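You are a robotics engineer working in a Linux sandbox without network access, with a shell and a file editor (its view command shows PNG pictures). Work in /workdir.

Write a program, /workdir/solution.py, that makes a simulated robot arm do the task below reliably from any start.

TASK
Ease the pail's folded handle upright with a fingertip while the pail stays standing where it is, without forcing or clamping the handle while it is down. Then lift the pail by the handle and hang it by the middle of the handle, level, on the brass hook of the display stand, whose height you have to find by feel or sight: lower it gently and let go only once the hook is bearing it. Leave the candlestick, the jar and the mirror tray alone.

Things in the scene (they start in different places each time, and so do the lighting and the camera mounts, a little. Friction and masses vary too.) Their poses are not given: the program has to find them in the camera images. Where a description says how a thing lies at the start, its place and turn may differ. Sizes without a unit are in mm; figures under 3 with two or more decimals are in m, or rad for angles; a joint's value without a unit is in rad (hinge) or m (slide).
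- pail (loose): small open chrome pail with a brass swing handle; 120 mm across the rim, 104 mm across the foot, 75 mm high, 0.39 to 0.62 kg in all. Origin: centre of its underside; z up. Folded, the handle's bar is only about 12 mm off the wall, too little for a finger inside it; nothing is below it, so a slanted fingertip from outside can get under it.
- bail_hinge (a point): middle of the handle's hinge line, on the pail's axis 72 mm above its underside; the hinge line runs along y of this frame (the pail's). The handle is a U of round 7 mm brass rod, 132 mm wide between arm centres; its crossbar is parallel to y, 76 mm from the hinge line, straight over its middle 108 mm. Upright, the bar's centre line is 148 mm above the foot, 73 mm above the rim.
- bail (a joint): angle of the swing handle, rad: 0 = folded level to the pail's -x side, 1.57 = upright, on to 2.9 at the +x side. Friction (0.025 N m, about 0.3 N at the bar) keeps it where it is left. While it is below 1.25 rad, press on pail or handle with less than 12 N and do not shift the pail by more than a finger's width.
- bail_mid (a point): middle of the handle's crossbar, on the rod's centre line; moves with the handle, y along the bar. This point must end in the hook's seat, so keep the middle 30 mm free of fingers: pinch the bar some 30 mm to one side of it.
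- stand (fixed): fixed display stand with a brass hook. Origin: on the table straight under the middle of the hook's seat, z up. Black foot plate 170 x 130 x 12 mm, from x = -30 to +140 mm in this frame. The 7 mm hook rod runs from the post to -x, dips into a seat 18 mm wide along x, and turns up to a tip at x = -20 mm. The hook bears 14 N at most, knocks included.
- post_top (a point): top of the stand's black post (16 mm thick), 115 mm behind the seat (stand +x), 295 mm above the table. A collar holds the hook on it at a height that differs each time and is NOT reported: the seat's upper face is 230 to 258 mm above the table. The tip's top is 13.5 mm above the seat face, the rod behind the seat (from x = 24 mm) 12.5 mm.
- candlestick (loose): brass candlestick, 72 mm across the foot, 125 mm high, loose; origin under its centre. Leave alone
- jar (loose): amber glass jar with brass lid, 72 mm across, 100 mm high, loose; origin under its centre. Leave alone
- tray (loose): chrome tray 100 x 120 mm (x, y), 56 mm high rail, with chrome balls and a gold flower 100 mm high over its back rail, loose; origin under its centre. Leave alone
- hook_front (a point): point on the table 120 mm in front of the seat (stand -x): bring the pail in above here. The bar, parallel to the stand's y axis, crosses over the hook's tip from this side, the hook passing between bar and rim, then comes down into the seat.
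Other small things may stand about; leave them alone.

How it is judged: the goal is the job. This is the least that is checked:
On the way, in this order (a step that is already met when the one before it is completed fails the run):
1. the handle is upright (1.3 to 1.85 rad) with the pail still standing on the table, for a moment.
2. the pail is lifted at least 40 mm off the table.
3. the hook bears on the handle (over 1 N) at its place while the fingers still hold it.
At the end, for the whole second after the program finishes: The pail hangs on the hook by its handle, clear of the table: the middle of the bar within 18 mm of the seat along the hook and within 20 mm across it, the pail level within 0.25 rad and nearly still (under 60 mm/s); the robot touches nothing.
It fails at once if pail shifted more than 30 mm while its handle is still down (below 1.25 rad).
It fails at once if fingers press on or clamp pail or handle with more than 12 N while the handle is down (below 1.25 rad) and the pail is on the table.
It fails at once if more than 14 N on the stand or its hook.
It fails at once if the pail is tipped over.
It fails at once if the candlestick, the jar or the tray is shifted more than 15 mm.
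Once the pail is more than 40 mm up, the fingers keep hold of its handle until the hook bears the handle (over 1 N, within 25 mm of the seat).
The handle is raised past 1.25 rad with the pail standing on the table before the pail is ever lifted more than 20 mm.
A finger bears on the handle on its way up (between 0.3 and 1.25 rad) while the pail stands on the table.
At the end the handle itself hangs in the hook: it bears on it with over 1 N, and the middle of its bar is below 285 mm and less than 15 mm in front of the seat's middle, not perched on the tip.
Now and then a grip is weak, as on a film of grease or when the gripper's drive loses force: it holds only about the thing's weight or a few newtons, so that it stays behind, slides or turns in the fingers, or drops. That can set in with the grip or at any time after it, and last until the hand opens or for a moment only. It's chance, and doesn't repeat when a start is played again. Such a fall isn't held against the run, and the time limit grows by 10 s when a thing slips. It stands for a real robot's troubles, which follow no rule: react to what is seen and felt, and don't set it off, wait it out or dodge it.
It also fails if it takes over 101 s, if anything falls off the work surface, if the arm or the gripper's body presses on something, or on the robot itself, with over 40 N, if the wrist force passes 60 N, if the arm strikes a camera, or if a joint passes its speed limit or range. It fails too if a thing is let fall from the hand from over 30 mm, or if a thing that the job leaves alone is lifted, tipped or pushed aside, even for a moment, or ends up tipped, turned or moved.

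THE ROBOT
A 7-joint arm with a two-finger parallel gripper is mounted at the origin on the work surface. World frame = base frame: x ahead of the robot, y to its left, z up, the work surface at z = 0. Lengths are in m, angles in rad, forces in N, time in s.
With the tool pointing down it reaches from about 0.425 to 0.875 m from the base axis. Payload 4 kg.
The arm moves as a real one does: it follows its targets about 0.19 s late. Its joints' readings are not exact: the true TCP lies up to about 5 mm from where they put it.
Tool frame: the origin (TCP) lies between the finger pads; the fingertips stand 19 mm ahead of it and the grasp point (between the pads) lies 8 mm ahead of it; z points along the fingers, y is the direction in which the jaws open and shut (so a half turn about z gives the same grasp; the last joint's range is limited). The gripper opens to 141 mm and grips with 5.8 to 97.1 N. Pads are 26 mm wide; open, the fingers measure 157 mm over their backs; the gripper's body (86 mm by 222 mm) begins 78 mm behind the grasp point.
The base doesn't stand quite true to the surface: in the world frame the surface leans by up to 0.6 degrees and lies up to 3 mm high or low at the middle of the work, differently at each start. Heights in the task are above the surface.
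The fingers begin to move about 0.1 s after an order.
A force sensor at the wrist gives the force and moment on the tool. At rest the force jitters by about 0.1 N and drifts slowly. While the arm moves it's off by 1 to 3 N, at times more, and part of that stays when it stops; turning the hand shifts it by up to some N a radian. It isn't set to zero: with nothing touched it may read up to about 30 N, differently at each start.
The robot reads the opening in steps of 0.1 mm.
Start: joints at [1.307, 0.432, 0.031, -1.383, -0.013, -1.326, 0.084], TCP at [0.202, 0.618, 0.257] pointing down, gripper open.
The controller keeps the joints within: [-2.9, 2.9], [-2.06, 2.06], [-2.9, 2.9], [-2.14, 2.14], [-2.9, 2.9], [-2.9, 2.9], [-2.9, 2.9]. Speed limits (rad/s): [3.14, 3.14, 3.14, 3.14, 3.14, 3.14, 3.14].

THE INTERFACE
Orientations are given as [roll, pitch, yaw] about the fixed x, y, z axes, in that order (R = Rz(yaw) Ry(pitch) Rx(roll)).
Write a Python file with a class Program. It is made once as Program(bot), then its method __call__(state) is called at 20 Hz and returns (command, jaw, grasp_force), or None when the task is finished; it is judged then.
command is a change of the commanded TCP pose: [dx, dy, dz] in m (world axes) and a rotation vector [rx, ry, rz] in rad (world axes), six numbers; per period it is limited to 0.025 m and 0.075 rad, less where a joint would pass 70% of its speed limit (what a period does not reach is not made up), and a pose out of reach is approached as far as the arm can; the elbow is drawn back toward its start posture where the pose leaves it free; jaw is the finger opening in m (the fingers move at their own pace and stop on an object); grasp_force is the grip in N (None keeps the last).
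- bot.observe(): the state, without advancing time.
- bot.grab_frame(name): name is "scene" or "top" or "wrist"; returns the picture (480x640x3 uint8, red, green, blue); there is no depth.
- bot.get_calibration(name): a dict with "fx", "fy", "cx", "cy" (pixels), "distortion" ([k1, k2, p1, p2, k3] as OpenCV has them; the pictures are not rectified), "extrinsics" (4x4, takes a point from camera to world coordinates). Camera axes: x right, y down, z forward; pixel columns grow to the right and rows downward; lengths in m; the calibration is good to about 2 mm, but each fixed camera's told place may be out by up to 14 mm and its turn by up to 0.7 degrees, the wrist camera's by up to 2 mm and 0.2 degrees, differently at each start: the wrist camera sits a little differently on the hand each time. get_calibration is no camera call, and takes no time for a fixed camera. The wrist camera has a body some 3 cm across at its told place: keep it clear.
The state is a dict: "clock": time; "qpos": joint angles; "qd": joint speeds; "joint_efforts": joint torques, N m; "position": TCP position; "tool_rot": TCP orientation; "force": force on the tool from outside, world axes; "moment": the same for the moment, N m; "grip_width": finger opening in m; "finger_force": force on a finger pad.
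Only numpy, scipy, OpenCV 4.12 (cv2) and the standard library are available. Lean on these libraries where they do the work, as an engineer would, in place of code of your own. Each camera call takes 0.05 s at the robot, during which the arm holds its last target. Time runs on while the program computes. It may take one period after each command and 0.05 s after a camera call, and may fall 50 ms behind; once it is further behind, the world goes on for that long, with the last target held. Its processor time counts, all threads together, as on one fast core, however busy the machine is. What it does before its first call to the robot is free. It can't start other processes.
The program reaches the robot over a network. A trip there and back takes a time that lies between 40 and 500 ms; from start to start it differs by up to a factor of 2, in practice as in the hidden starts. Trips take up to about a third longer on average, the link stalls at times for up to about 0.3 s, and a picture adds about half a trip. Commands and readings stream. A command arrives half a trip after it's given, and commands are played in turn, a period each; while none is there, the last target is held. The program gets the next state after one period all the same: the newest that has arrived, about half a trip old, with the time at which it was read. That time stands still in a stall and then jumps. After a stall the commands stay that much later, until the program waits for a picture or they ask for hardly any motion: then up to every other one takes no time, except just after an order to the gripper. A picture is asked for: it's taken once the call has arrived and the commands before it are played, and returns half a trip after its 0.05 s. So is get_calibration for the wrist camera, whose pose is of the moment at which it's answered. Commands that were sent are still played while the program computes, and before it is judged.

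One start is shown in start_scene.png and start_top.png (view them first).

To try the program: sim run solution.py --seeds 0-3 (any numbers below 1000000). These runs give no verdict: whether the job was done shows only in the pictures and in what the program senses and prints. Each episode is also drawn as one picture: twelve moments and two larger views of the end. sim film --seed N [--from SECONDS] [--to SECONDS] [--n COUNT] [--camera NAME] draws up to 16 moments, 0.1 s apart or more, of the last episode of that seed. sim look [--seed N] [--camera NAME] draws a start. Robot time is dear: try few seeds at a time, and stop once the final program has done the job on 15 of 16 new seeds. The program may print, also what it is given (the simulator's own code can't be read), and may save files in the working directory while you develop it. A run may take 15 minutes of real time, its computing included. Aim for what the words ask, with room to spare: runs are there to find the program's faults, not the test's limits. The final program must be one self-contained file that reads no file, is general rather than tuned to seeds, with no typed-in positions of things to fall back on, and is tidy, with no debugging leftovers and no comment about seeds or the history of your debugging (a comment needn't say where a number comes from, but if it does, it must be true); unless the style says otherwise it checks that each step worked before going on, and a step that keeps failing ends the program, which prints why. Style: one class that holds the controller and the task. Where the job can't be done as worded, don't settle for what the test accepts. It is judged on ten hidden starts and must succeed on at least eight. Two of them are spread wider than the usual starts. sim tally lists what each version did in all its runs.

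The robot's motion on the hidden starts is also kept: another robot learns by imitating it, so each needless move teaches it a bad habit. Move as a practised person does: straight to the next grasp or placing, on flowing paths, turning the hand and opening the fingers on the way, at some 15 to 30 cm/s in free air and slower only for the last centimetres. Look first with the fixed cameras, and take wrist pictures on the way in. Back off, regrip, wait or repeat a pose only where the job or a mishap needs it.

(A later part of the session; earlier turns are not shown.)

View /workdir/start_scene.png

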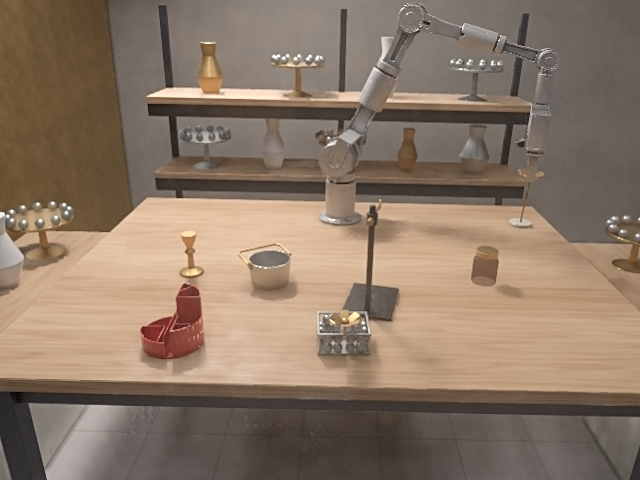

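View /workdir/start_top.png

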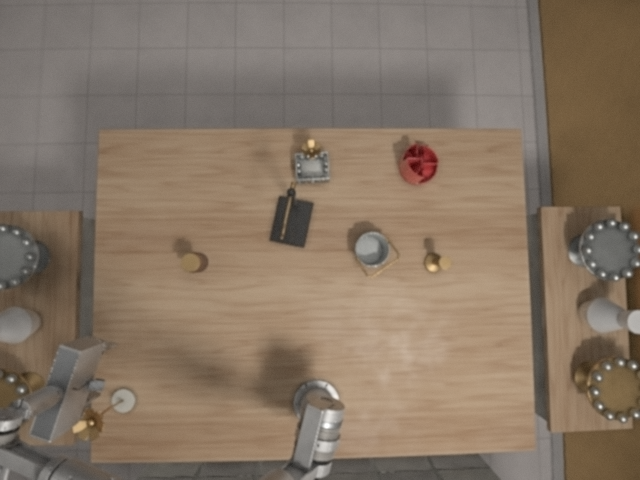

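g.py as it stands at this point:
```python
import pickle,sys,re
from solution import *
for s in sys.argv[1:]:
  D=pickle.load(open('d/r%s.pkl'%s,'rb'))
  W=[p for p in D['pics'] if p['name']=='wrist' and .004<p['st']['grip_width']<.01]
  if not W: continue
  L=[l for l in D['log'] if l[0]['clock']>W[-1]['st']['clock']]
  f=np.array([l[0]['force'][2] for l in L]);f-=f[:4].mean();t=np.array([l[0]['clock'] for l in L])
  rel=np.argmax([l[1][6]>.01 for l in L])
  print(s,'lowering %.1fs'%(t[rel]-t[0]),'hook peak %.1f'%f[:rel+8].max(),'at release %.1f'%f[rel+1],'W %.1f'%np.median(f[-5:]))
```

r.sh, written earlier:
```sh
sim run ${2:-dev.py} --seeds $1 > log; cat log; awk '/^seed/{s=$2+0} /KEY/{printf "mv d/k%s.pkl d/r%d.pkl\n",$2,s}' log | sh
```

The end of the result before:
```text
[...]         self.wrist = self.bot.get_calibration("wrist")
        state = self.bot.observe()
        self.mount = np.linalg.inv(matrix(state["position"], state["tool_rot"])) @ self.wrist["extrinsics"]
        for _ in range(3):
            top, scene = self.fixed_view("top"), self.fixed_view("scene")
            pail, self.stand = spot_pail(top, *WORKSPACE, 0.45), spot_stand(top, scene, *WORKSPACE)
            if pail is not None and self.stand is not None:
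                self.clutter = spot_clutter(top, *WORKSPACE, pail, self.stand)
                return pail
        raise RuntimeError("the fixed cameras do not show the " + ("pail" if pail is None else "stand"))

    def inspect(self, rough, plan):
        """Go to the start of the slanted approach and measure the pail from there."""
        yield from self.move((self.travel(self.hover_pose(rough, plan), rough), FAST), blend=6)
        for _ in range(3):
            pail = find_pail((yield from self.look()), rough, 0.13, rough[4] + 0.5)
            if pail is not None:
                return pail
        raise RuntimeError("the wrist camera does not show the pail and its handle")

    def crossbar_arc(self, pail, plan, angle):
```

```bash
cd /workdir && cat r.sh && sh r.sh 33-34 | tail -60; python3 g.py 33 34
```

```bash
cd /workdir && wc solution.py && sed -n 1,420p solution.py
```

```text
sim run ${2:-dev.py} --seeds $1 > log; cat log; awk '/^seed/{s=$2+0} /KEY/{printf "mv d/k%s.pkl d/r%d.pkl\n",$2,s}' log | sh
seed 33: ran (26.17 s, 0.43 s of it while the program computed)
  peaks (forces smoothed over 0.04 s; joint_speed as a share of its limit): {'wrist_N': 5.43, 'joint_speed': 0.38}
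  printed:
    KEY 053729
      survey [0.529  0.277  0.     0.1084 0.32  ]
      choose_approach namespace(side=-1, yaw=np.float64(1.679203673205092), slant=0.52, roll=0, skew=0, grip_slant=np.float64(0.0), room=np.float64(0.06094422900905941), cost=np.float64(-0.12579770720961428))
      find_pail [ 0.5284  0.2765 -0.0031  0.1217  0.0716] [0.92 1.  ]
    4.32 inspect  [0.5499 0.1272 0.1896] Fz 0.1
      choose_approach namespace(side=-1, yaw=np.float64(1.6924917555394883), slant=0.52, roll=0, skew=0, grip_slant=np.float64(0.0), room=np.float64(0.06139679779919784), cost=np.float64(-0.12981698469908318))
    10.06 raise_handle True [0.5311 0.2454 0.1429] Fz 0.0
    11.21 pinch True [0.5313 0.2464 0.1508] Fz 0.5
      rim [0.2284 2.0733 0.2825] [0.72]
      bar_in_hand [30.2284 -0.006   5.2825] [1.]
      find_stand [ 0.587  -0.1543  0.252   0.0084] [0.91] [0.66 0.79 0.78]
    16.91 bring_to_hook True [ 0.5745 -0.1842  0.2961] Fz -0.5
      rim [0.3198 2.1674 0.4899] [0.69]
      bar_in_hand [30.3198  0.0095  5.4899] [1.]
      find_seat [ 0.5844 -0.1539  0.2553  0.0231] [0.88 0.89 0.87]
    20.43 lower_onto_hook True [ 0.5848 -0.1843  0.2629] Fz 3.3
      rim [-1.7556 -0.4408  0.8867] [0.78]
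      rim [-0.3258 -0.0569  1.4267] [0.82]
      rim [1.2634 1.2234 1.5876] [0.81]
    23.07 withdraw (array([ 0.5846, -0.1542,  0.1095]), np.True_) [ 0.5846 -0.1842  0.3059] Fz -0.2
    SWING mean [-0.2  0.4  1.5] ptp [2.4 1.6 0.7]
    The pail hangs on the hook.
seed 34: ran (27.65 s, 0.42 s of it while the program computed)
  peaks (forces smoothed over 0.04 s; joint_speed as a share of its limit): {'wrist_N': 7.3, 'joint_speed': 0.26}
  printed:
    KEY 247062
      survey [ 0.559  -0.308   0.     -0.0916  0.32  ]
      choose_approach namespace(side=1, yaw=np.float64(-1.6623889803847005), slant=0.52, roll=0, skew=0, grip_slant=np.float64(0.0), room=np.float64(0.06516290067618163), cost=np.float64(-0.10079024333885099))
      find_pail [ 0.5593 -0.3007 -0.004   0.0613  0.1392] [0.93 1.  ]
    5.69 inspect  [ 0.5761 -0.1611  0.1906] Fz 0.1
      choose_approach namespace(side=1, yaw=np.float64(-1.5095351620370283), slant=0.52, roll=0, skew=0, grip_slant=np.float64(0.0), room=np.float64(0.05847216084038861), cost=np.float64(-0.12841802120306403))
    11.34 raise_handle True [ 0.5573 -0.2707  0.144 ] Fz -0.3
    12.19 pinch True [ 0.5577 -0.271   0.1491] Fz -1.1
      rim [-1.382   0.4558  1.0603] [0.79]
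      bar_in_hand [28.618  -0.7358  6.0603] [1.]
      find_stand [0.5605 0.2567 0.2343 0.2385] [0.84] [0.8  0.79 1.  ]
    18.43 bring_to_hook True [0.5344 0.2787 0.2813] Fz 0.2
      rim [-1.3332  0.2972  0.9344] [0.82]
      bar_in_hand [28.6668 -0.7349  5.9344] [1.]
      find_seat [0.5566 0.2533 0.2458 0.2357] [0.96 1.   0.93]
    22.02 lower_onto_hook True [0.5491 0.2809 0.2542] Fz 4.7
      rim [1.681  1.3555 1.4871] [0.9]
      rim [0.4571 0.7166 1.3941] [0.9]
      rim [-0.1359 -0.5622  0.9175] [0.89]
    24.70 withdraw (array([0.5563, 0.2525, 0.1   ]), np.True_) [0.549  0.281  0.2958] Fz -0.1
    SWING mean [0.7 0.4 1.3] ptp [1.5 1.7 0.6]
    The pail hangs on the hook.
seed 33 drawn, picture: /workdir/pics/film_78_33.png
seed 34 drawn, picture: /workdir/pics/film_78_34.png
2 run
33 lowering 3.5s hook peak 5.3 at release 4.2 W 5.0
34 lowering 3.4s hook peak 6.5 at release 5.5 W 5.1
```

```text
  820  5302 42288 solution.py
"""Raise a pail's folded handle with a fingertip, then hang the pail on the stand's hook.

A hand pose is the vector [x, y, z, roll, pitch, yaw, jaw opening]; lengths are in m.
"""
from itertools import product
from types import SimpleNamespace

import cv2
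import numpy as np
from scipy import ndimage, optimize
from scipy.spatial.transform import Rotation

# Pail and handle (the bail).
HINGE_Z, RIM_Z, RIM_R = 0.072, 0.075, 0.060
BAIL_R, BAIL_HALF, ROD_R = 0.076, 0.066, 0.0035
BAR_Z = HINGE_Z + BAIL_R
WEIGHTS = 3.8, 6.1  # N, least and most

# Stand.
PLATE_BACK, PLATE_FRONT, PLATE_HALF, PLATE_Z = 0.140, -0.030, 0.065, 0.012
PLATE_MIDDLE = (PLATE_BACK + PLATE_FRONT) / 2
POST_X, POST_Z, HOOK_FRONT = 0.115, 0.295, -0.120
COLLAR_R, COLLAR_RISE = 0.012, 0.021
SEAT_LOW, SEAT_HIGH, TIP_RISE = 0.230, 0.258, 0.0135

# Robot. Boxes are (centre, half size) in the tool frame: body, wrist, camera, fingers.
PERIOD, TIP, PAD_HALF = 0.05, 0.019, 0.013
SHOULDER, UPPER_ARM, FOREARM, WRIST_TO_TCP = (0, 0, 0.243), 0.513, 0.444, 0.343
WRIST_NEAR, WRIST_FAR, TWIST_LIMIT, TWIST_OFFSET = 0.462, 0.93, 2.9, 0.08
HAND = np.array([[0, 0, -0.13, 0.043, 0.111, 0.06], [0, 0, -0.28, 0.05, 0.05, 0.1],
                 [0.07, 0, -0.178, 0.02, 0.02, 0.02], [0, 0, -0.025, 0.013, 0.062, 0.045]])
WRIST_ROWS = 335  # the gripper's body fills the wrist picture below this row
WORKSPACE = (0.28, -0.62), (0.92, 0.62)

# Motion.
FAST, CARRY, NEAR, CREEP = 0.27, 0.21, 0.11, 0.003  # m/s
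RATES = np.array([0.6, 0.6, 1.3])  # rad/s in roll, pitch and yaw
JAW_RATE = 0.12  # m/s
TOUCH_FORCE = 1.2  # N
STIFFNESS = 6000.0  # N/m, of the gripped bar against the hook
JAW_DELAY = 3  # periods by which the fingers would otherwise run ahead of the arm
HALF_UP = 0.95  # the handle is raised to this angle by its arm, and from there by its crossbar
JAW_WIDE = 0.110
GRIP_ASIDE, GRIP_AHEAD, GRIP_FORCE, SOFT_FORCE = 0.030, 0.005, 70.0, 8.0
LOAD = np.array([[GRIP_ASIDE, 0, 0.115, 0.066, 0.06, 0.04], [GRIP_ASIDE, 0, 0.04, 0.07, 0.005, 0.04]])  # the held pail
CROSSING = 0.040  # bar above seat with the hook's tip halfway between bar and rim
ROOM = 0.04  # clearance that the planning aims for
ATTEMPTS = 5
UP = np.array([0.0, 0.0, 1.0])


# ---------------------------------------------------------------- geometry

def turn(yaw):
    return Rotation.from_rotvec(yaw * UP)


def wrap(angle, about=0.0):
    return about + (angle - about + np.pi) % (2 * np.pi) - np.pi


def square_to(frame_yaw, hand_yaw):
    """The yaw nearest to the hand's that lays the held bar along the frame's y axis."""
    return wrap(frame_yaw + np.pi / 2 * np.sign(np.sin(hand_yaw - frame_yaw)), hand_yaw)


def matrix(position, rpy):
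    m = np.eye(4)
    m[:3, :3], m[:3, 3] = Rotation.from_euler("xyz", rpy).as_matrix(), position
    return m


def grid(lo, hi, step, z):
    x, y = np.meshgrid(np.arange(lo[0], hi[0], step), np.arange(lo[1], hi[1], step), indexing="ij")
    return np.dstack([x, y, np.full_like(x, z)])


def segment(a, b, n):
    """n points from a to b and, as a second layer, their neighbours along the line."""
    points, along = np.linspace(a, b, n), np.subtract(b, a)
    return np.stack([points, points + 0.001 * along / np.linalg.norm(along)])


def bail_points(yaw, angle, outline):
    """Points (distance from the hinge line, y) of the handle, about the origin of a level pail."""
    r, y = outline[..., 0], outline[..., 1]
    x = -r * np.cos(angle)
    return np.stack(np.broadcast_arrays(x * np.cos(yaw) - y * np.sin(yaw), x * np.sin(yaw) + y * np.cos(yaw),
                                        HINGE_Z + r * np.sin(angle)), -1)


CIRCLE = np.arange(0, 2 * np.pi, np.pi / 36) + np.array([[0], [0.01]])
RING = np.stack([np.cos(CIRCLE), np.sin(CIRCLE), 0 * CIRCLE], -1)
RIM = 0.99 * RIM_R * RING + RIM_Z * UP  # the rim is a polygon just inside its circle
BAIL = np.concatenate([segment([0.016, y], [0.059, y], 14) for y in (-BAIL_HALF, BAIL_HALF)]
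                      + [segment([BAIL_R, -0.049], [BAIL_R, 0.049], 28)], 1)
PLATE = np.concatenate([segment([0.045, -PLATE_HALF, PLATE_Z], [0.134, -PLATE_HALF, PLATE_Z], 12),
                        segment([PLATE_BACK, -0.06, PLATE_Z], [PLATE_BACK, 0.06, PLATE_Z], 20),
                        segment([0.134, PLATE_HALF, PLATE_Z], [0.045, PLATE_HALF, PLATE_Z], 12)], 1)
# The hook about the middle of the seat's face: its rod, the round end of its tip, the near edge of its collar's top.
HOOK = np.concatenate([segment([-0.018, 0, 0.0075], [-0.011, 0, -0.001], 4),
                       segment([0.011, 0, -0.0018], [0.022, 0, 0.0073], 6),
                       segment([0.028, 0, 0.009], [0.092, 0, 0.009], 16)], 1)
HOOK_TIP = [-0.020, 0, TIP_RISE - ROD_R] + ROD_R * RING[:, 24:49:3]
COLLAR = [POST_X, 0, COLLAR_RISE] + COLLAR_R * RING[:, 22:51:2]


def off_plate(offsets, yaw):
    """How far points, given about the middle of the stand's plate, lie outside it."""
    return (np.abs(offsets @ turn(yaw).as_matrix())[..., :2] - [PLATE_BACK - PLATE_MIDDLE, PLATE_HALF]).max(-1)


def arm_posture(poses):
    """The wrist's place about the shoulder and the angle of the last joint, with the elbow straight above the arm."""
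    rot = Rotation.from_euler("xyz", poses[:, 3:6]).as_matrix()
    wrist = poses[:, :3] - WRIST_TO_TCP * rot[:, :, 2] - SHOULDER
    reach, bearing = np.linalg.norm(wrist, axis=1), np.arctan2(wrist[:, 1], wrist[:, 0])
    bend = np.arccos(np.clip((reach ** 2 + FOREARM ** 2 - UPPER_ARM ** 2) / (2 * reach * FOREARM), -1, 1))
    slope = np.arcsin(wrist[:, 2] / reach) - bend
    forearm = np.c_[np.cos(slope) * np.cos(bearing), np.cos(slope) * np.sin(bearing), np.sin(slope)]
    twist = np.arctan2((forearm * rot[:, :, 1]).sum(1), (forearm * rot[:, :, 0]).sum(1))
    return wrist, wrap(TWIST_OFFSET - twist, bearing - poses[:, 5])


def margins(poses, obstacles, boxes=HAND):
    """The room at each pose, in m: to the obstacle points and to the limits of the arm."""
    local = (obstacles - poses[:, None, :3]) @ Rotation.from_euler("xyz", poses[:, 3:6]).as_matrix()
    d = np.abs(local[:, :, None] - boxes[:, :3]) - boxes[:, 3:]
    clear = np.linalg.norm(np.maximum(d, 0), axis=-1) + np.minimum(d.max(-1), 0)
    wrist, twist = arm_posture(poses)
    reach = np.linalg.norm(wrist, axis=1)
    off_axis = np.linalg.norm(wrist[:, :2], axis=1)  # near the base axis the arm has to swing fast
    return np.min([clear.min((1, 2)), 1.3 * (reach - WRIST_NEAR), WRIST_FAR - reach,
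                   0.2 * (TWIST_LIMIT - np.abs(twist)), 0.15 * (off_axis - 0.15)], 0)


def crowding(room):
    return (np.clip(1 - room / ROOM, 0, None) ** 3).sum()


def sweep(start, end, obstacles, bends, boxes=HAND):
    """The best of a family of smooth curves: short, yet clear. A bend offsets the two Bezier control points."""
    t = np.linspace(0, 1, 21)[:, None]

    def curve(first, second):
        path = start + t * (end - start)
        path[:, :3] += 3 * t * (1 - t) * ((1 - t) * first + t * second)
        return path

    def cost(path):
        length = np.linalg.norm(np.diff(path[:, :3], axis=0), axis=1).sum()
        return length + 0.3 * crowding(margins(path, obstacles, boxes))

    middle, span = (start[:2] + end[:2]) / 2, np.linalg.norm(end[:2] - start[:2]) / 2
    distance = np.linalg.norm(obstacles[:, :2] - middle, axis=1)
    obstacles = obstacles[distance <= max(span + 0.25, distance.min())]
    return min((curve(*bend) for bend in bends), key=cost)


def folded(pail):
    return pail[4] < HALF_UP - 0.15


def shifted(pose, offset=0.0, jaw=None):
    return np.r_[pose[:3] + offset, pose[3:6], pose[6] if jaw is None else jaw]


# ---------------------------------------------------------------- vision

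def make_view(image, calibration, pose, rows=None):
    """A picture as log-colour channels, which shadows hardly change."""
    r, g, b = cv2.split(np.log(cv2.GaussianBlur(image[:rows].astype(np.float32), (0, 0), 0.7) + 6))
    return SimpleNamespace(cal=calibration, pose=pose, warm=r - b, brass=g - b - 0.8 * (r - g), light=(r + g + b) / 3)


def project(view, points):
    p = (points - view.pose[:3, 3]) @ view.pose[:3, :3]
    uv = p[..., :2] / np.maximum(p[..., 2:], 0.01)
    r2 = np.minimum((uv ** 2).sum(-1, keepdims=True), 2.0)
    c = view.cal
    k1, k2 = c["distortion"][:2]
    return uv * (1 + k1 * r2 + k2 * r2 ** 2) * [c["fx"], c["fy"]] + [c["cx"], c["cy"]]


def pixels(channel, uv):
    return ndimage.map_coordinates(channel, [uv[..., 1], uv[..., 0]], order=1, cval=np.nan)


def plan_view(view, channel, points):
    """The channel at a grid of world points, relative to the table's own value."""
    values = pixels(channel, project(view, points))
    return np.nan_to_num(values - np.nanmedian(values)).astype(np.float32)


def match(field, template):
    """Normalised correlation that stays low where the field is flat."""
    t = (template - template.mean()).astype(np.float32)
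    mean, square = (cv2.blur(f, t.shape, borderType=cv2.BORDER_CONSTANT) for f in (field, field ** 2))
    spread = np.sqrt(square - mean ** 2 + 0.03 ** 2)
    return cv2.filter2D(field, -1, t, borderType=cv2.BORDER_CONSTANT) / (t.size * t.std() * spread)


def spot_pail(view, lo, hi, top_angle, step=0.003):
    """Rough [x, y, z, yaw, handle angle]: a grey disc with a brass U on it. None if there is none."""
    points = grid(lo, hi, step, RIM_Z)
    n = int(0.085 / step)
    disc = np.hypot(*np.mgrid[-n:n + 1, -n:n + 1]) * step < RIM_R - 0.002
    score = match(np.clip(-plan_view(view, view.warm, points), 0, 0.6), disc)
    width = 2 * int(2 * ROD_R * view.cal["fx"] / (view.pose[2, 3] - BAR_Z)) + 5
    ridge = np.sqrt(np.abs(cv2.morphologyEx(view.brass, cv2.MORPH_TOPHAT, np.ones((width, width), np.uint8))))
    yaws, angles = np.arange(-np.pi, np.pi, 0.05), np.arange(0, top_angle, 0.08)
    outlines = bail_points(yaws[:, None, None], angles[:, None], BAIL[0, ::2])
    found = []
    while score.max() > 0.55 and len(found) < 3:
        i = np.unravel_index(score.argmax(), score.shape)
        origin = points[i] - RIM_Z * UP
        handle = np.nan_to_num(pixels(ridge, project(view, origin + outlines))).mean(-1)
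        j, k = np.unravel_index(handle.argmax(), handle.shape)
        found.append((score[i] + 2 * handle[j, k], np.r_[origin, yaws[j], angles[k]]))
        score[np.linalg.norm(points - points[i], axis=-1) < 0.09] = 0
    return max(found, key=lambda f: f[0])[1] if found else None


def spot_stand(top, scene, lo, hi, step=0.004):
    """Rough [x, y, z, yaw]: a black plate in the top view with a post on it in the scene view. None if there is none.

    The hook is taken to face the robot.
    """
    points = grid(lo, hi, step, PLATE_Z)
    dark = np.clip(-plan_view(top, top.light, points), 0, 0.9) * (plan_view(top, top.warm, points) < 0.15)
    n = int(0.125 / step)
    window = grid([-n * step] * 2, [(n + 0.5) * step] * 2, step, 0)
    yaws = np.arange(-1.0, 1.01, 0.05)
    scores = np.array([match(dark, np.clip(0.5 - off_plate(window, yaw) / step, 0, 1)) for yaw in yaws])
    score, found = scores.max(0), []
    posts = np.array([[[POST_X, y, z] for z in np.linspace(0.1, 0.22, 9)] for y in np.arange(-0.06, 0.061, 0.004)])
    while score.max() > 0.6 and len(found) < 3:
        i, j = np.unravel_index(score.argmax(), score.shape)
        yaw = yaws[scores[:, i, j].argmax()]
        origin = points[i, j] - turn(yaw).apply([PLATE_MIDDLE, 0, PLATE_Z])
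        light = np.nan_to_num(pixels(scene.light, project(scene, origin + posts @ turn(yaw).as_matrix().T)))
        post = np.median(np.minimum(light[:-10], light[10:]) - light[5:-5], axis=1).max()
        found.append((score[i, j] + np.clip(post, 0, 0.3), np.r_[origin, yaw]))
        score[np.linalg.norm(points - points[i, j], axis=-1) < 0.1] = 0
    return max(found, key=lambda f: f[0])[1] if found else None


def spot_clutter(view, lo, hi, pail, stand, step=0.005):
    """Obstacle points: brass or coloured things as tall as the candlestick, grey ones as tall as the tray's rail."""
    points = grid(lo, hi, step, 0.055)
    brass, warm = (plan_view(view, c, points) for c in (view.brass, view.warm))
    off_pail = np.linalg.norm(points[..., :2] - pail[:2], axis=-1) > 0.085
    off_stand = off_plate(points - stand[:3] - turn(stand[3]).apply([PLATE_MIDDLE, 0, 0]), stand[3]) > 0.02
    grey = ndimage.binary_opening((warm < -0.2) & off_pail & off_stand, np.ones((4, 4)))
    clutter = list(points[grey & ~ndimage.binary_erosion(grey)][::3])
    coloured = (brass - cv2.blur(np.clip(brass, -0.04, 0.04), (41, 41)) > 0.045) | (warm > 0.15)
    coloured = ndimage.binary_opening(coloured & off_pail, np.ones((4, 4)))
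    labels, n = ndimage.label(ndimage.binary_closing(coloured, iterations=2))
    for blob in (points[labels == i + 1] for i in range(n)):
        if len(blob) > 40:
            radius = max(0.036, 0.9 * step * np.sqrt(len(blob) / np.pi))
            for r, z in ((radius, 0.05), (radius, 0.1), (radius - 0.012, 0.125)):
                clutter += list(np.r_[blob.mean(0)[:2], z] + r * RING[0, ::9])
    return np.reshape(clutter, (-1, 3))


def fit_edges(view, model, guess, sigma, reaches=(12, 5, 2.5)):
    """Fit a model's outlines to the picture; returns its parameters and each outline's share of points on an edge.

    model(x) lists (points as segment() gives them, channel, radius): rods of that radius, bright in the
    channel, or for radius 0 the anticlockwise boundary of a dark region. sigma is the guess's uncertainty.
    """
    x = guess = np.array(guess, float)
    for reach in reaches:
        t = np.arange(-reach, reach + 0.1, 0.25)
        targets, normals, seen = [], [], []
        for points, channel, radius in model(x):
            uv, ahead = project(view, points)
            n = (ahead - uv) @ [[0, 1], [-1, 0]]
            n /= np.linalg.norm(n, axis=1, keepdims=True)
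            half = radius * view.cal["fx"] / ((points[0] - view.pose[:3, 3]) @ view.pose[:3, 2:3])
            a, b, c, d = (pixels(channel, uv[:, None] + (t + s)[..., None] * n[:, None])
                          for s in (-half - 1, -half + 1, half - 1, half + 1))
            response = np.sqrt(np.clip(b - a, 0, None) * np.clip(c - d, 0, None)) if radius else b - a
            response = ndimage.gaussian_filter1d(np.nan_to_num(response), 2)
            k = response.argmax(1)
            targets.append(uv + t[k, None] * n)
            normals.append(n)
            seen.append((response.max(1) > 0.025) & (k > 0) & (k < len(t) - 1))
        target, normal, ok = (np.concatenate(a) for a in (targets, normals, seen))

        def residual(p):
            uv = project(view, np.concatenate([outline[0][0] for outline in model(p)]))
            return np.r_[((uv - target) * normal).sum(1) * ok, 0.5 * (p - guess) / sigma]

        result = optimize.least_squares(residual, x, x_scale=sigma, loss="cauchy", f_scale=reach / 4, max_nfev=12)
        x = result.x
    good = ok & (np.abs(result.fun[:len(ok)]) < 1.3)
    return x, [g.mean() for g in np.split(good, np.cumsum([len(s) for s in seen])[:-1])]


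def find_pail(view, near, span, top_angle):
    """[x, y, z, yaw, handle angle] of the standing pail in a wrist picture, or None."""
    def model(p):
        return [(p[:3] + RIM, view.warm, 0), (p[:3] + bail_points(p[3], p[4], BAIL), view.brass, ROD_R)]

    rough = spot_pail(view, near[:2] - span, near[:2] + span, top_angle)
    if rough is None:
        return None
    pail, (rim, bail) = fit_edges(view, model, rough, np.array([0.01, 0.01, 0.005, 0.2, 0.3]))
    if pail[4] > np.pi / 2:
        pail[3:] = wrap(pail[3] + np.pi), np.pi - pail[4]
    return pail if rim > 0.5 and bail > 0.5 else None


def find_rim(view, origin):
    """The origin of a level pail, from its rim, if it is near the one expected. Else None."""
    origin, (rim,) = fit_edges(view, lambda p: [(p + RIM, view.warm, 0)], origin, np.full(3, 0.01), (30, 12, 5, 2.5))
    return origin if rim > 0.45 else None


def find_stand(view, stand):
    """[x, y, z, yaw] of the middle of the seat's face, from in front of the hook. None if not seen."""
    black, off_brass = view.light + view.warm, -view.brass

    def plate(p):
        return [(p[:3] + PLATE @ turn(p[3]).as_matrix().T, black, 0)]

    def whole(p):
        seat, rot = p[:3] + p[4] * UP, turn(p[3]).as_matrix().T
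        return plate(p) + [(seat + HOOK[:, :14] @ rot, view.brass, ROD_R), (seat + HOOK_TIP @ rot, off_brass, 0)]

    shifts = grid([-0.027] * 2, [0.028] * 2, 0.003, 0).reshape(-1, 1, 3)
    outward = np.cross(PLATE[1] - PLATE[0], UP)[::2] * 3
    candidates = []
    for yaw in stand[3] + np.arange(-0.16, 0.17, 0.04):
        outer, inner = (pixels(black, project(view, stand[:3] + shifts + turn(yaw).apply(PLATE[0, ::2] + side)))
                        for side in (outward, -outward))
        contrast = np.clip(np.nan_to_num(outer - inner), -0.5, 0.5).mean(1)
        candidates.append((contrast.max(), np.r_[stand[:3] + shifts[contrast.argmax(), 0], yaw]))
    foot, _ = fit_edges(view, plate, max(candidates, key=lambda c: c[0])[1], np.array([0.01, 0.01, 0.002, 0.1]), (6, 3))
    p, (edges, rod, tip) = fit_edges(view, whole, np.r_[foot, (SEAT_LOW + SEAT_HIGH) / 2],
                                     np.array([0.003, 0.003, 0.003, 0.03, 0.012]), (18, 8, 4))
    height = np.clip(p[2] + p[4], stand[2] + SEAT_LOW - 0.006, stand[2] + SEAT_HIGH + 0.006)
    return np.r_[p[:2], height, p[3]] if edges > 0.4 and rod + tip > 0.7 else None


def find_seat(view, seat):
    """The same from above the seat, where the hook's length from tip to collar gives its distance."""
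    off_brass = -view.warm

    def model(p):
        rot = turn(p[3]).as_matrix().T
        return [(p[:3] + HOOK @ rot, view.brass, ROD_R), (p[:3] + HOOK_TIP @ rot, off_brass, 0),
                (p[:3] + COLLAR @ rot, view.warm, 0)]

    p, shares = fit_edges(view, model, seat, np.array([0.005, 0.005, 0.008, 0.05]), (24, 10, 4, 2.5))
    return p if min(shares) > 0.4 and abs(p[2] - seat[2]) < 0.018 else None


# ---------------------------------------------------------------- controller and task

class Program:
    """The task is a generator that yields one command a period."""

    def __init__(self, bot):
        self.bot = bot
        self.state = bot.observe()
        self.aim = np.r_[self.state["position"], self.state["tool_rot"], self.state["grip_width"]]
        self.aim[3] = wrap(self.aim[3], np.pi)
        self.squeeze = SOFT_FORCE
        self.wrist = self.mount = None  # the wrist camera's calibration and its pose on the hand
        self.stand = self.seat = self.clutter = None
        self.empty_force = self.resting_force = None  # vertical force readings: before the grip, at the last look
        self.steps = self.task()

    def __call__(self, state):
        self.state = state
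        try:
            return next(self.steps), self.aim[6], self.squeeze
        except StopIteration:
            return None
        except RuntimeError as reason:
            print("Giving up:", reason)
            return None

    # ---- motion and sensing

    def step(self, pose):
        """The command that takes the target to the pose."""
        old, self.aim = self.aim, np.array(pose)
        spin = Rotation.from_euler("xyz", pose[3:6]) * Rotation.from_euler("xyz", old[3:6]).inv()
        return np.r_[pose[:3] - old[:3], spin.as_rotvec()]

    def move(self, *legs, stop=None, blend=4):
        """Flow through legs of (poses, speed), corners rounded. Returns False if stop() cut the move short."""
        poses, times = [self.aim], [0.0]
        for path, speed in legs:
            for pose in np.atleast_2d(path):
                d = pose - poses[-1]
                needs = np.linalg.norm(d[:3]) / speed, np.linalg.norm(d[3:6] / RATES), abs(d[6]) / JAW_RATE, 1e-6
                times.append(times[-1] + max(needs))
                poses.append(pose)
        ticks = PERIOD * np.arange(1 - blend, np.ceil(times[-1] / PERIOD) + blend + 1)
        track = np.stack([np.interp(ticks, times, column) for column in np.transpose(poses)], 1)
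        track[:, 6] = np.interp(ticks - JAW_DELAY * PERIOD, times, np.array(poses)[:, 6])
        track[-1, 6] = poses[-1][6]
        window = np.hanning(2 * blend + 3)[1:-1]
        for pose in ndimage.convolve1d(track, window / window.sum(), axis=0, mode="nearest"):
            if stop and stop():
                return False
            yield self.step(pose)
        return True

    def until(self, condition, limit):
        """Hold still until the condition is met or limit seconds have passed; returns the condition."""
        end = self.state["clock"] + limit
        while not condition() and self.state["clock"] < end:
            yield self.step(self.aim)
        return condition()
```

```bash
cd /workdir && sed -n 420,820p solution.py
```

View /workdir/pics/film_78_33.png

```text
        return condition()

    def settle(self, least=0.2):
        """Let the arm catch up with its target; returns the mean vertical force of the last moments."""
        trail = []

        def still():
            now = self.state
            trail.append(now)
            past = [s for s in trail if s["clock"] < now["clock"] - 0.09]
            return (now["clock"] > trail[0]["clock"] + least
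                    and np.linalg.norm(now["position"] - past[-1]["position"]) < 0.0007)

        yield from self.until(still, 1.5)
        self.rebase()
        return np.mean([s["force"][2] for s in trail[-4:]])

    def rebase(self):
        """Count the target from where the arm is, which takes the play of the joints out of the next move."""
        self.aim[:3], self.aim[3:6] = self.state["position"], wrap(self.state["tool_rot"], self.aim[3:6])

    def look(self):
        """A wrist picture with the arm at rest."""
        self.resting_force = yield from self.settle()
        return self.snap()

    def snap(self):
        image = self.bot.grab_frame("wrist")
        self.state = self.bot.observe()
        self.rebase()
        return make_view(image, self.wrist, matrix(self.aim[:3], self.aim[3:6]) @ self.mount, WRIST_ROWS)

    def fixed_view(self, name):
        calibration = self.bot.get_calibration(name)
        return make_view(self.bot.grab_frame(name), calibration, np.array(calibration["extrinsics"]))

    def bump_guard(self, limit):
        start = self.state["force"]
        return lambda: np.linalg.norm(self.state["force"] - start) > limit

    def borne(self):
        """The load that has been taken off the hand since the last look."""
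        return self.state["force"][2] - self.resting_force

    def hand_empty(self):
        return self.state["grip_width"] < 0.003

    def pinching(self):
        return self.state["grip_width"] < 0.009 and self.state["finger_force"] > 1.5

    def grip_failing(self):
        return self.hand_empty() or self.state["finger_force"] < 0.3 * self.squeeze

    # ---- planning

    def obstacles(self):
        hook = [[x, 0, z] for x in np.linspace(-0.025, 0.16, 8) for z in (SEAT_LOW - 0.007, SEAT_HIGH + TIP_RISE)]
        post = [[POST_X - 0.008, 0, z] for z in np.linspace(0.02, POST_Z, 8)]
        plate = [[x, y, PLATE_Z] for x in np.linspace(PLATE_FRONT, PLATE_BACK, 4) for y in (-PLATE_HALF, 0, PLATE_HALF)]
        return np.r_[self.stand[:3] + turn(self.stand[3]).apply(hook + post + plate), self.clutter]

    @staticmethod
    def lever_pose(pail, plan, angle, depth, gap=0.0):
        """The slanted hand with one finger's edge gap short of the handle's arm, its tip depth beyond that arm."""
        rise = np.clip((angle - pail[4]) / max(HALF_UP - pail[4], 0.2), 0, 1)
        lever = 0.054 + 0.005 * angle - 0.018 * plan.skew
        jaw = 2 * (lever * np.cos(angle) + ROD_R * np.sin(angle))
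        yaw = wrap(pail[3] + plan.side * (plan.skew - np.pi / 2), plan.yaw)
        rpy = [np.pi + plan.roll * (1 - rise), -plan.slant, yaw]
        edge, across, along = Rotation.from_euler("xyz", rpy).as_matrix().T
        forward = turn(pail[3]).apply([1, 0, 0])
        normal = -plan.side * np.cross(along, UP * np.sin(angle) - forward * np.cos(angle))
        if depth > 0:  # a steeper finger has to go deeper to get as far under the arm
            depth *= min(0.5 / abs(along @ np.cross(UP, forward)), 1.35)
        rod = pail[:3] + bail_points(pail[3], angle, np.array([lever, plan.side * BAIL_HALF]))
        touch = rod - (ROD_R + gap + 0.006 * plan.skew * (1 - rise)) * normal / np.linalg.norm(normal)
        return np.r_[touch + (depth - TIP) * along - PAD_HALF * edge - plan.side * jaw / 2 * across, rpy, jaw]

    def hover_pose(self, pail, plan):
        return shifted(self.lever_pose(pail, plan, pail[4], -0.11, 0.006), jaw=JAW_WIDE)

    @staticmethod
    def grip_pose(bar, yaw, jaw=0.0, slant=0.0):
        """The hand on the bar whose middle is given, the wrist camera towards that middle."""
        rpy = [np.pi, -slant, yaw]
        pinch = bar - turn(yaw).apply([GRIP_ASIDE + 0.012 * slant, 0, 0])
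        return np.r_[pinch - Rotation.from_euler("xyz", rpy).apply([0, 0, GRIP_AHEAD]), rpy, jaw]

    def choose_approach(self, pail, sides=(1, -1)):
        """The side and lean of the hand that leave most room. Its grip is slanted only if upright it is hemmed in."""
        obstacles, plans = self.obstacles(), []
        for side in sides:
            yaw = wrap(pail[3] - side * np.pi / 2, np.arctan2(pail[1], pail[0]))
            upright, slanted = (margins(self.grip_pose(pail[:3] + BAR_Z * UP, yaw, slant=s)[None], obstacles)
                                for s in (0, 0.55))
            hemmed = upright[0] < min(0.012, slanted[0])
            for slant, roll, skew in product((0.52, 0.40), (0, -0.15, 0.15), (0, 0.35)):
                plan = SimpleNamespace(side=side, yaw=yaw, slant=slant, roll=roll, skew=skew, grip_slant=0.55 * hemmed)
                room = slanted if hemmed else upright
                if folded(pail):
                    poses = [self.lever_pose(pail, plan, pail[4], depth, 0.006) for depth in (-0.11, -0.04, 0.032)]
                    poses.append(self.lever_pose(pail, plan, HALF_UP, 0.02))
                    room = np.r_[room, margins(np.array(poses), obstacles)]
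                plan.room = room.min()
                plan.cost = (crowding(room) + 0.2 * hemmed - 0.25 * slant + 0.15 * (abs(roll) + skew)
                             + 0.01 * abs(yaw - self.aim[5]))
                plans.append(plan)
        return min(plans, key=lambda p: p.cost)

    def travel(self, end, pail):
        """A free-air path for the empty hand."""
        around = pail[:3] + np.r_[RIM[0, ::9], bail_points(pail[3], pail[4], BAIL[0, ::4])]
        size = min(1.0, 0.3 + np.linalg.norm(end[:3] - self.aim[:3]) + 0.2 * abs(end[5] - self.aim[5]))
        offsets = [size * np.array([-x, 0, z]) for x in (0, 0.08, 0.16) for z in (0.04, 0.12, 0.22)]
        return sweep(self.aim, end, np.r_[self.obstacles(), around], [(k * o, o) for o in offsets for k in (0.4, 1)])

    # ---- steps of the task

    def survey(self):
        """Find everything roughly with the fixed cameras; returns the pail."""
        self.wrist = self.bot.get_calibration("wrist")
        state = self.bot.observe()
        self.mount = np.linalg.inv(matrix(state["position"], state["tool_rot"])) @ self.wrist["extrinsics"]
        for _ in range(3):
            top, scene = self.fixed_view("top"), self.fixed_view("scene")
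            pail, self.stand = spot_pail(top, *WORKSPACE, 0.45), spot_stand(top, scene, *WORKSPACE)
            if pail is not None and self.stand is not None:
                self.clutter = spot_clutter(top, *WORKSPACE, pail, self.stand)
                return pail
        raise RuntimeError("the fixed cameras do not show the " + ("pail" if pail is None else "stand"))

    def inspect(self, rough, plan):
        """Go to the start of the slanted approach and measure the pail from there."""
        yield from self.move((self.travel(self.hover_pose(rough, plan), rough), FAST), blend=6)
        for _ in range(3):
            pail = find_pail((yield from self.look()), rough, 0.13, rough[4] + 0.5)
            if pail is not None:
                return pail
        raise RuntimeError("the wrist camera does not show the pail and its handle")

    def crossbar_arc(self, pail, plan, angle):
        """Poses that take the crossbar from this angle to upright: the fingers, astride it, close as the hand rises.

        The hand rises a little faster than the bar, so that the pad's friction helps the bar up and spares the pail.
        """
        yaw = wrap(pail[3] - plan.side * np.pi / 2, plan.yaw)
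        poses = []
        for a in np.linspace(min(angle, 1.5), 1.5, 9):
            bar = pail[:3] + (HINGE_Z + BAIL_R * np.sin(a) - 0.026 * (1.5 - a)) * UP
            poses.append(self.grip_pose(bar, yaw, 2 * (BAIL_R * np.cos(a) + ROD_R), plan.grip_slant))
        return [shifted(poses[0], -0.006 * UP, poses[0][6] + 0.036)] + poses

    def raise_handle(self, pail, plan):
        """Slide a fingertip under the handle's arm and lift it, then change over to the crossbar.

        The finger draws back along itself as it lifts, so that friction cancels the slant's sideways push.
        """
        depths, angles = np.linspace(0.031, 0.018, 10), np.linspace(pail[4], HALF_UP, 10)
        arc = [self.lever_pose(pail, plan, angle, depth, -0.001) for angle, depth in zip(angles, depths)]
        above, under = (self.lever_pose(pail, plan, pail[4], depth, 0.006) for depth in (-0.035, 0.041))
        astride, *closing = self.crossbar_arc(pail, plan, HALF_UP)
        free = shifted(arc[-1], 0.002 * UP, astride[6])
        if not (yield from self.move((above, 0.17), (under, 0.08), (arc[:2], 0.035), (arc[2:], 0.055), (free, NEAR),
                                     (free + 0.8 * (astride - free), NEAR), (astride, 0.035), (closing, 0.04),
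                                     stop=self.bump_guard(10.0), blend=3)):
            yield from self.move((shifted(self.aim, 0.02 * UP, JAW_WIDE), NEAR))
            return False
        return True

    def reach_bar(self, pail, plan):
        """Come down astride a handle that is already half up or more, and bring it upright."""
        astride, *closing = self.crossbar_arc(pail, plan, pail[4])
        above = shifted(astride, -0.045 * matrix(astride[:3], astride[3:6])[:3, 2])
        return (yield from self.move((self.travel(above, pail), CARRY), (astride, 0.08), (closing, 0.04)))

    def pinch(self):
        """Close softly, and grip hard only with the upright bar between the pads."""
        self.empty_force = yield from self.settle()
        for _ in range(2):
            self.aim[6] = 0.0
            yield from self.until(lambda: self.hand_empty() or self.pinching(), 1.5)
            if self.hand_empty() or self.state["grip_width"] > 0.009:
                break
            self.squeeze = GRIP_FORCE
            if (yield from self.until(lambda: self.state["finger_force"] > 0.7 * GRIP_FORCE, 0.8)):
                return True
            yield from self.release(0.03)
        return False

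    def release(self, jaw):
        self.aim[6], self.squeeze = jaw, SOFT_FORCE
        if not (yield from self.until(lambda: self.state["grip_width"] > 0.02, 2.0)):
            raise RuntimeError("the gripper does not open")

    def carry_path(self, start, end):
        back = turn(self.stand[3]).apply([-1, 0, 0])
        bends = [(z * UP + k * x * back, x * back + z * UP / 2)
                 for x in (0.02, 0.08, 0.16) for z in (0.03, 0.08, 0.15) for k in (0, 1)]
        return sweep(start, end, self.obstacles(), bends, np.r_[HAND, LOAD])

    def bar_in_hand(self, view):
        """The middle of the held bar, from the rim under it. None if the pail has slid or turned in the fingers."""
        tool = matrix(self.aim[:3], self.aim[3:6])
        expected = np.array([GRIP_ASIDE, 0, GRIP_AHEAD])
        origin = find_rim(view, tool[:3, 3] + tool[:3, :3] @ expected - BAR_Z * UP)
        if origin is None:
            return None
        slip = (origin + BAR_Z * UP - tool[:3, 3]) @ tool[:3, :3] - expected
        if abs(slip[0]) > 0.008 or abs(slip[2]) > 0.007:
            return None
        middle = tool[:3, 3] + tool[:3, :3] @ (expected + slip * [1, 0, 1])
        rod = segment(middle, middle + 0.04 * tool[:3, 0], 12)
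        aside, _ = fit_edges(view, lambda p: [(rod + p * tool[:3, 1], view.warm, ROD_R)],
                             [0.0], np.array([0.002]), (9, 3))
        return middle + aside * tool[:3, 1]

    def bring_to_hook(self):
        """Carry the pail round to the front of the hook, check the grip there and cross the tip.

        Returns False if the grip has given way or the hook is not found.
        """
        yaw = square_to(self.stand[3], self.aim[5])
        height = (SEAT_LOW + SEAT_HIGH) / 2 + CROSSING
        front, near = (self.grip_pose(self.stand[:3] + turn(self.stand[3]).apply([x, 0, height]), yaw)
                       for x in (HOOK_FRONT, -0.085))
        lift = shifted(self.aim, 0.03 * UP)
        if not (yield from self.move((lift, 0.08), (self.carry_path(lift, front), CARRY), (near, NEAR),
                                     stop=self.grip_failing, blend=7)):
            return False
        for _ in range(2):
            view = yield from self.look()
            bar = self.bar_in_hand(view)
            if bar is None or self.grip_failing():
                return False
            seat = find_stand(view, self.stand)
            if seat is not None:
                break
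        else:
            print("The hook is not to be seen.")
            return False
        self.seat, self.stand = seat, np.r_[seat[:2], self.stand[2], seat[3]]
        over = shifted(self.aim, seat[:3] + CROSSING * UP - bar)
        over[5] = square_to(seat[3], yaw)
        bumped = self.bump_guard(7.0)
        return (yield from self.move((over, NEAR), stop=lambda: self.hand_empty() or bumped()))

    def creep(self, touch, doubt, done):
        """Sink slowly towards the pose touch until done(), not while the link stalls. False if the hook is missed."""
        clock = None
        while not done():
            error = touch[:3] - self.state["position"]
            if self.hand_empty() or error[2] > doubt + 0.008:
                return False
            fresh, clock = self.state["clock"] != clock, self.state["clock"]
            centring = np.clip(0.04 * error[:2], -0.0001, 0.0001) * (self.borne() < TOUCH_FORCE)
            yield self.step(shifted(self.aim, fresh * np.r_[centring, -CREEP * PERIOD]))
        return True

    def lower_onto_hook(self):
        """Lower the bar into the seat, the last millimetres by feel. Returns whether the hook bears the pail."""
        view = yield from self.look()
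        bar, seat = self.bar_in_hand(view), find_seat(view, self.seat)
        turned = bar is None
        doubt = 0.003 + 0.010 * (seat is None) + 0.016 * turned
        if seat is not None:
            self.seat = seat
        if turned:
            bar = self.aim[:3] + turn(self.aim[5]).apply([GRIP_ASIDE, 0, -GRIP_AHEAD])
        weight = np.clip(self.empty_force - self.resting_force, *WEIGHTS)
        touch = shifted(self.aim, self.seat[:3] + ROD_R * UP - bar)
        yield from self.move((shifted(touch, doubt * UP), 0.07), blend=3,
                             stop=lambda: self.hand_empty() or self.borne() > 4.0)
        load = 0.0
        for _ in range(ATTEMPTS):
            if load < TOUCH_FORCE:
                if not (yield from self.creep(touch, doubt, lambda: self.borne() > TOUCH_FORCE)):
                    return False
                if turned:
                    self.squeeze = SOFT_FORCE  # lets the bar pivot between the pads until it lies level
                    yield from self.creep(touch, doubt, lambda: self.borne() > weight + 3
                                          or self.state["position"][2] < touch[2] + 0.0015)
                nudge = 0.0008  # takes back the travel that is still under way
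            else:
                nudge = (load - 0.8 * weight) / STIFFNESS
            yield self.step(shifted(self.aim, nudge * UP))
            load = (yield from self.settle(0.45)) - self.resting_force
            if load > 0.6 * weight or self.hand_empty():
                return not self.hand_empty()
        return False

    def put_back(self, home):
        """Stand a badly held pail where it started, keeping the hand's hold and slant."""
        yaw = square_to(home[3], self.aim[5])
        down = self.grip_pose(home[:3] + (BAR_Z + 0.001) * UP, yaw, slant=-self.aim[4])
        legs, self.squeeze = [], GRIP_FORCE
        if np.linalg.norm(self.aim[:2] - down[:2]) > 0.03:
            start = shifted(self.aim, max(down[2] + 0.03 - self.aim[2], 0) * UP)
            local = turn(self.stand[3]).inv().apply(start[:3] - self.stand[:3])
            if local[0] > HOOK_FRONT and abs(local[1]) < 0.08:
                if local[2] > SEAT_LOW:
                    start[2] = max(start[2], self.stand[2] + SEAT_HIGH + 0.035)
                legs.append((start, NEAR))
                start = shifted(start, turn(self.stand[3]).apply([HOOK_FRONT - local[0], 0, 0]))
            legs += [(start, NEAR), (self.carry_path(start, shifted(down, 0.05 * UP)), CARRY)]
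        if self.aim[2] > down[2] + 0.028 or legs:
            yield from self.move(*legs, (shifted(down, 0.028 * UP), NEAR), stop=self.hand_empty)
        if not self.hand_empty():
            self.squeeze = SOFT_FORCE  # lets a tilted pail right itself as it lands
            yield from self.move((down, 0.05), stop=self.hand_empty)
            yield from self.settle()

    def withdraw(self):
        """Ease the fingers open and rise off the hook.

        Returns the origin of the pail if it is seen hanging in the seat, and whether it hangs level and still.
        """
        for jaw in np.linspace(2 * ROD_R - 0.0003, 2 * ROD_R + 0.0001, 14):  # the fading friction damps any swing
            yield self.step(shifted(self.aim, jaw=jaw))
        yield from self.release(0.045)
        yield from self.move((np.r_[self.aim[:2], self.seat[2] + 0.05, self.aim[3:]], 0.15), blend=3)
        expected = self.seat[:3] + (ROD_R - BAR_Z) * UP
        views = [(yield from self.look()), self.snap(), self.snap()]
        origins = [find_rim(view, expected) for view in views]
        origins = [o for o in origins if o is not None and abs(o[2] - expected[2]) < 0.014]
        if not origins:
            return None, False
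        origin = np.mean(origins, 0)
        still = len(origins) == len(views) and np.ptp(origins, axis=0)[:2].max() < 0.0035
        return origin, still and np.linalg.norm((origin - expected)[:2]) < 0.015

    def steady(self, origin):
        """Take soft hold of the hanging pail, to stop its swinging."""
        bar = np.r_[self.seat[:2], origin[2] + BAR_Z]
        yield from self.move((self.grip_pose(bar, self.aim[5], self.aim[6]), 0.08), stop=self.bump_guard(5.0))
        yield from self.settle()
        self.aim[6] = 0.0
        yield from self.until(lambda: self.hand_empty() or self.pinching(), 1.5)
        yield from self.until(lambda: False, 0.5)

    def leave_hanging(self, seated):
        """Let go at the hook, steadying the pail if it swings or got there by itself. False if it is not there."""
        for _ in range(ATTEMPTS):
            origin, calm = yield from self.withdraw()
            if origin is None:
                return False
            if calm and seated:
                return True
            print("Steadying the pail.")
            yield from self.steady(origin)
            seated = True
        raise RuntimeError("the pail does not come to hang level and still")

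    def over_hook(self):
        return self.seat is not None and np.linalg.norm(self.state["position"][:2] - self.seat[:2]) < 0.045

    def relocate(self):
        """After a mishap, look down on the place where the pail was last; returns the pail."""
        below = self.state["position"] + turn(self.aim[5]).apply([GRIP_ASIDE, 0, 0])
        yield from self.release(JAW_WIDE)
        for height in (0.25, 0.37):
            above = np.r_[self.aim[:2], max(self.aim[2], height), self.aim[3:]]
            yield from self.move((above, CARRY))
            pail = find_pail((yield from self.look()), below, 0.22, np.pi / 2 + 0.05)
            if pail is not None:
                return pail
        raise RuntimeError("the pail is not standing anywhere under the hand")

    def hang(self, plan, home):
        """Take the gripped pail to the hook and leave it there. False if it ends up on the table again."""
        seated = not plan.grip_slant and (yield from self.bring_to_hook()) and (yield from self.lower_onto_hook())
        if not seated and self.hand_empty():
            print("The handle slid out of the fingers.")
        elif not seated:
            print("Setting the pail down for a new grip.")
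            yield from self.put_back(home)
        return self.over_hook() and (yield from self.leave_hanging(seated))

    def task(self):
        pail, home = self.survey(), None
        for _ in range(ATTEMPTS):
            plan = self.choose_approach(pail)
            if folded(pail):
                rough, pail = pail, (yield from self.inspect(pail, plan))
                if home is None:
                    home = pail
                    self.stand[:3] += pail[:3] - rough[:3]  # the overhead camera's error is common to all it saw
                    self.clutter += pail[:3] - rough[:3]
                plan = self.choose_approach(pail, [plan.side])
                blocked = plan.room < 0.003 and self.choose_approach(pail).side != plan.side
                if blocked or abs(wrap(pail[3] - rough[3])) > 0.6:
                    continue  # seen from close by, it is better taken from elsewhere
            if plan.room < -0.008:
                raise RuntimeError("there is no room for the hand at the pail's handle")
            astride = yield from (self.raise_handle if folded(pail) else self.reach_bar)(pail, plan)
            if not (astride and (yield from self.pinch())):
                print("No firm hold on the handle.")
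            elif (yield from self.hang(plan, home)):
                print("The pail hangs on the hook.")
                return
            pail = yield from self.relocate()
        raise RuntimeError(f"the pail is not on the hook after {ATTEMPTS} attempts")
```

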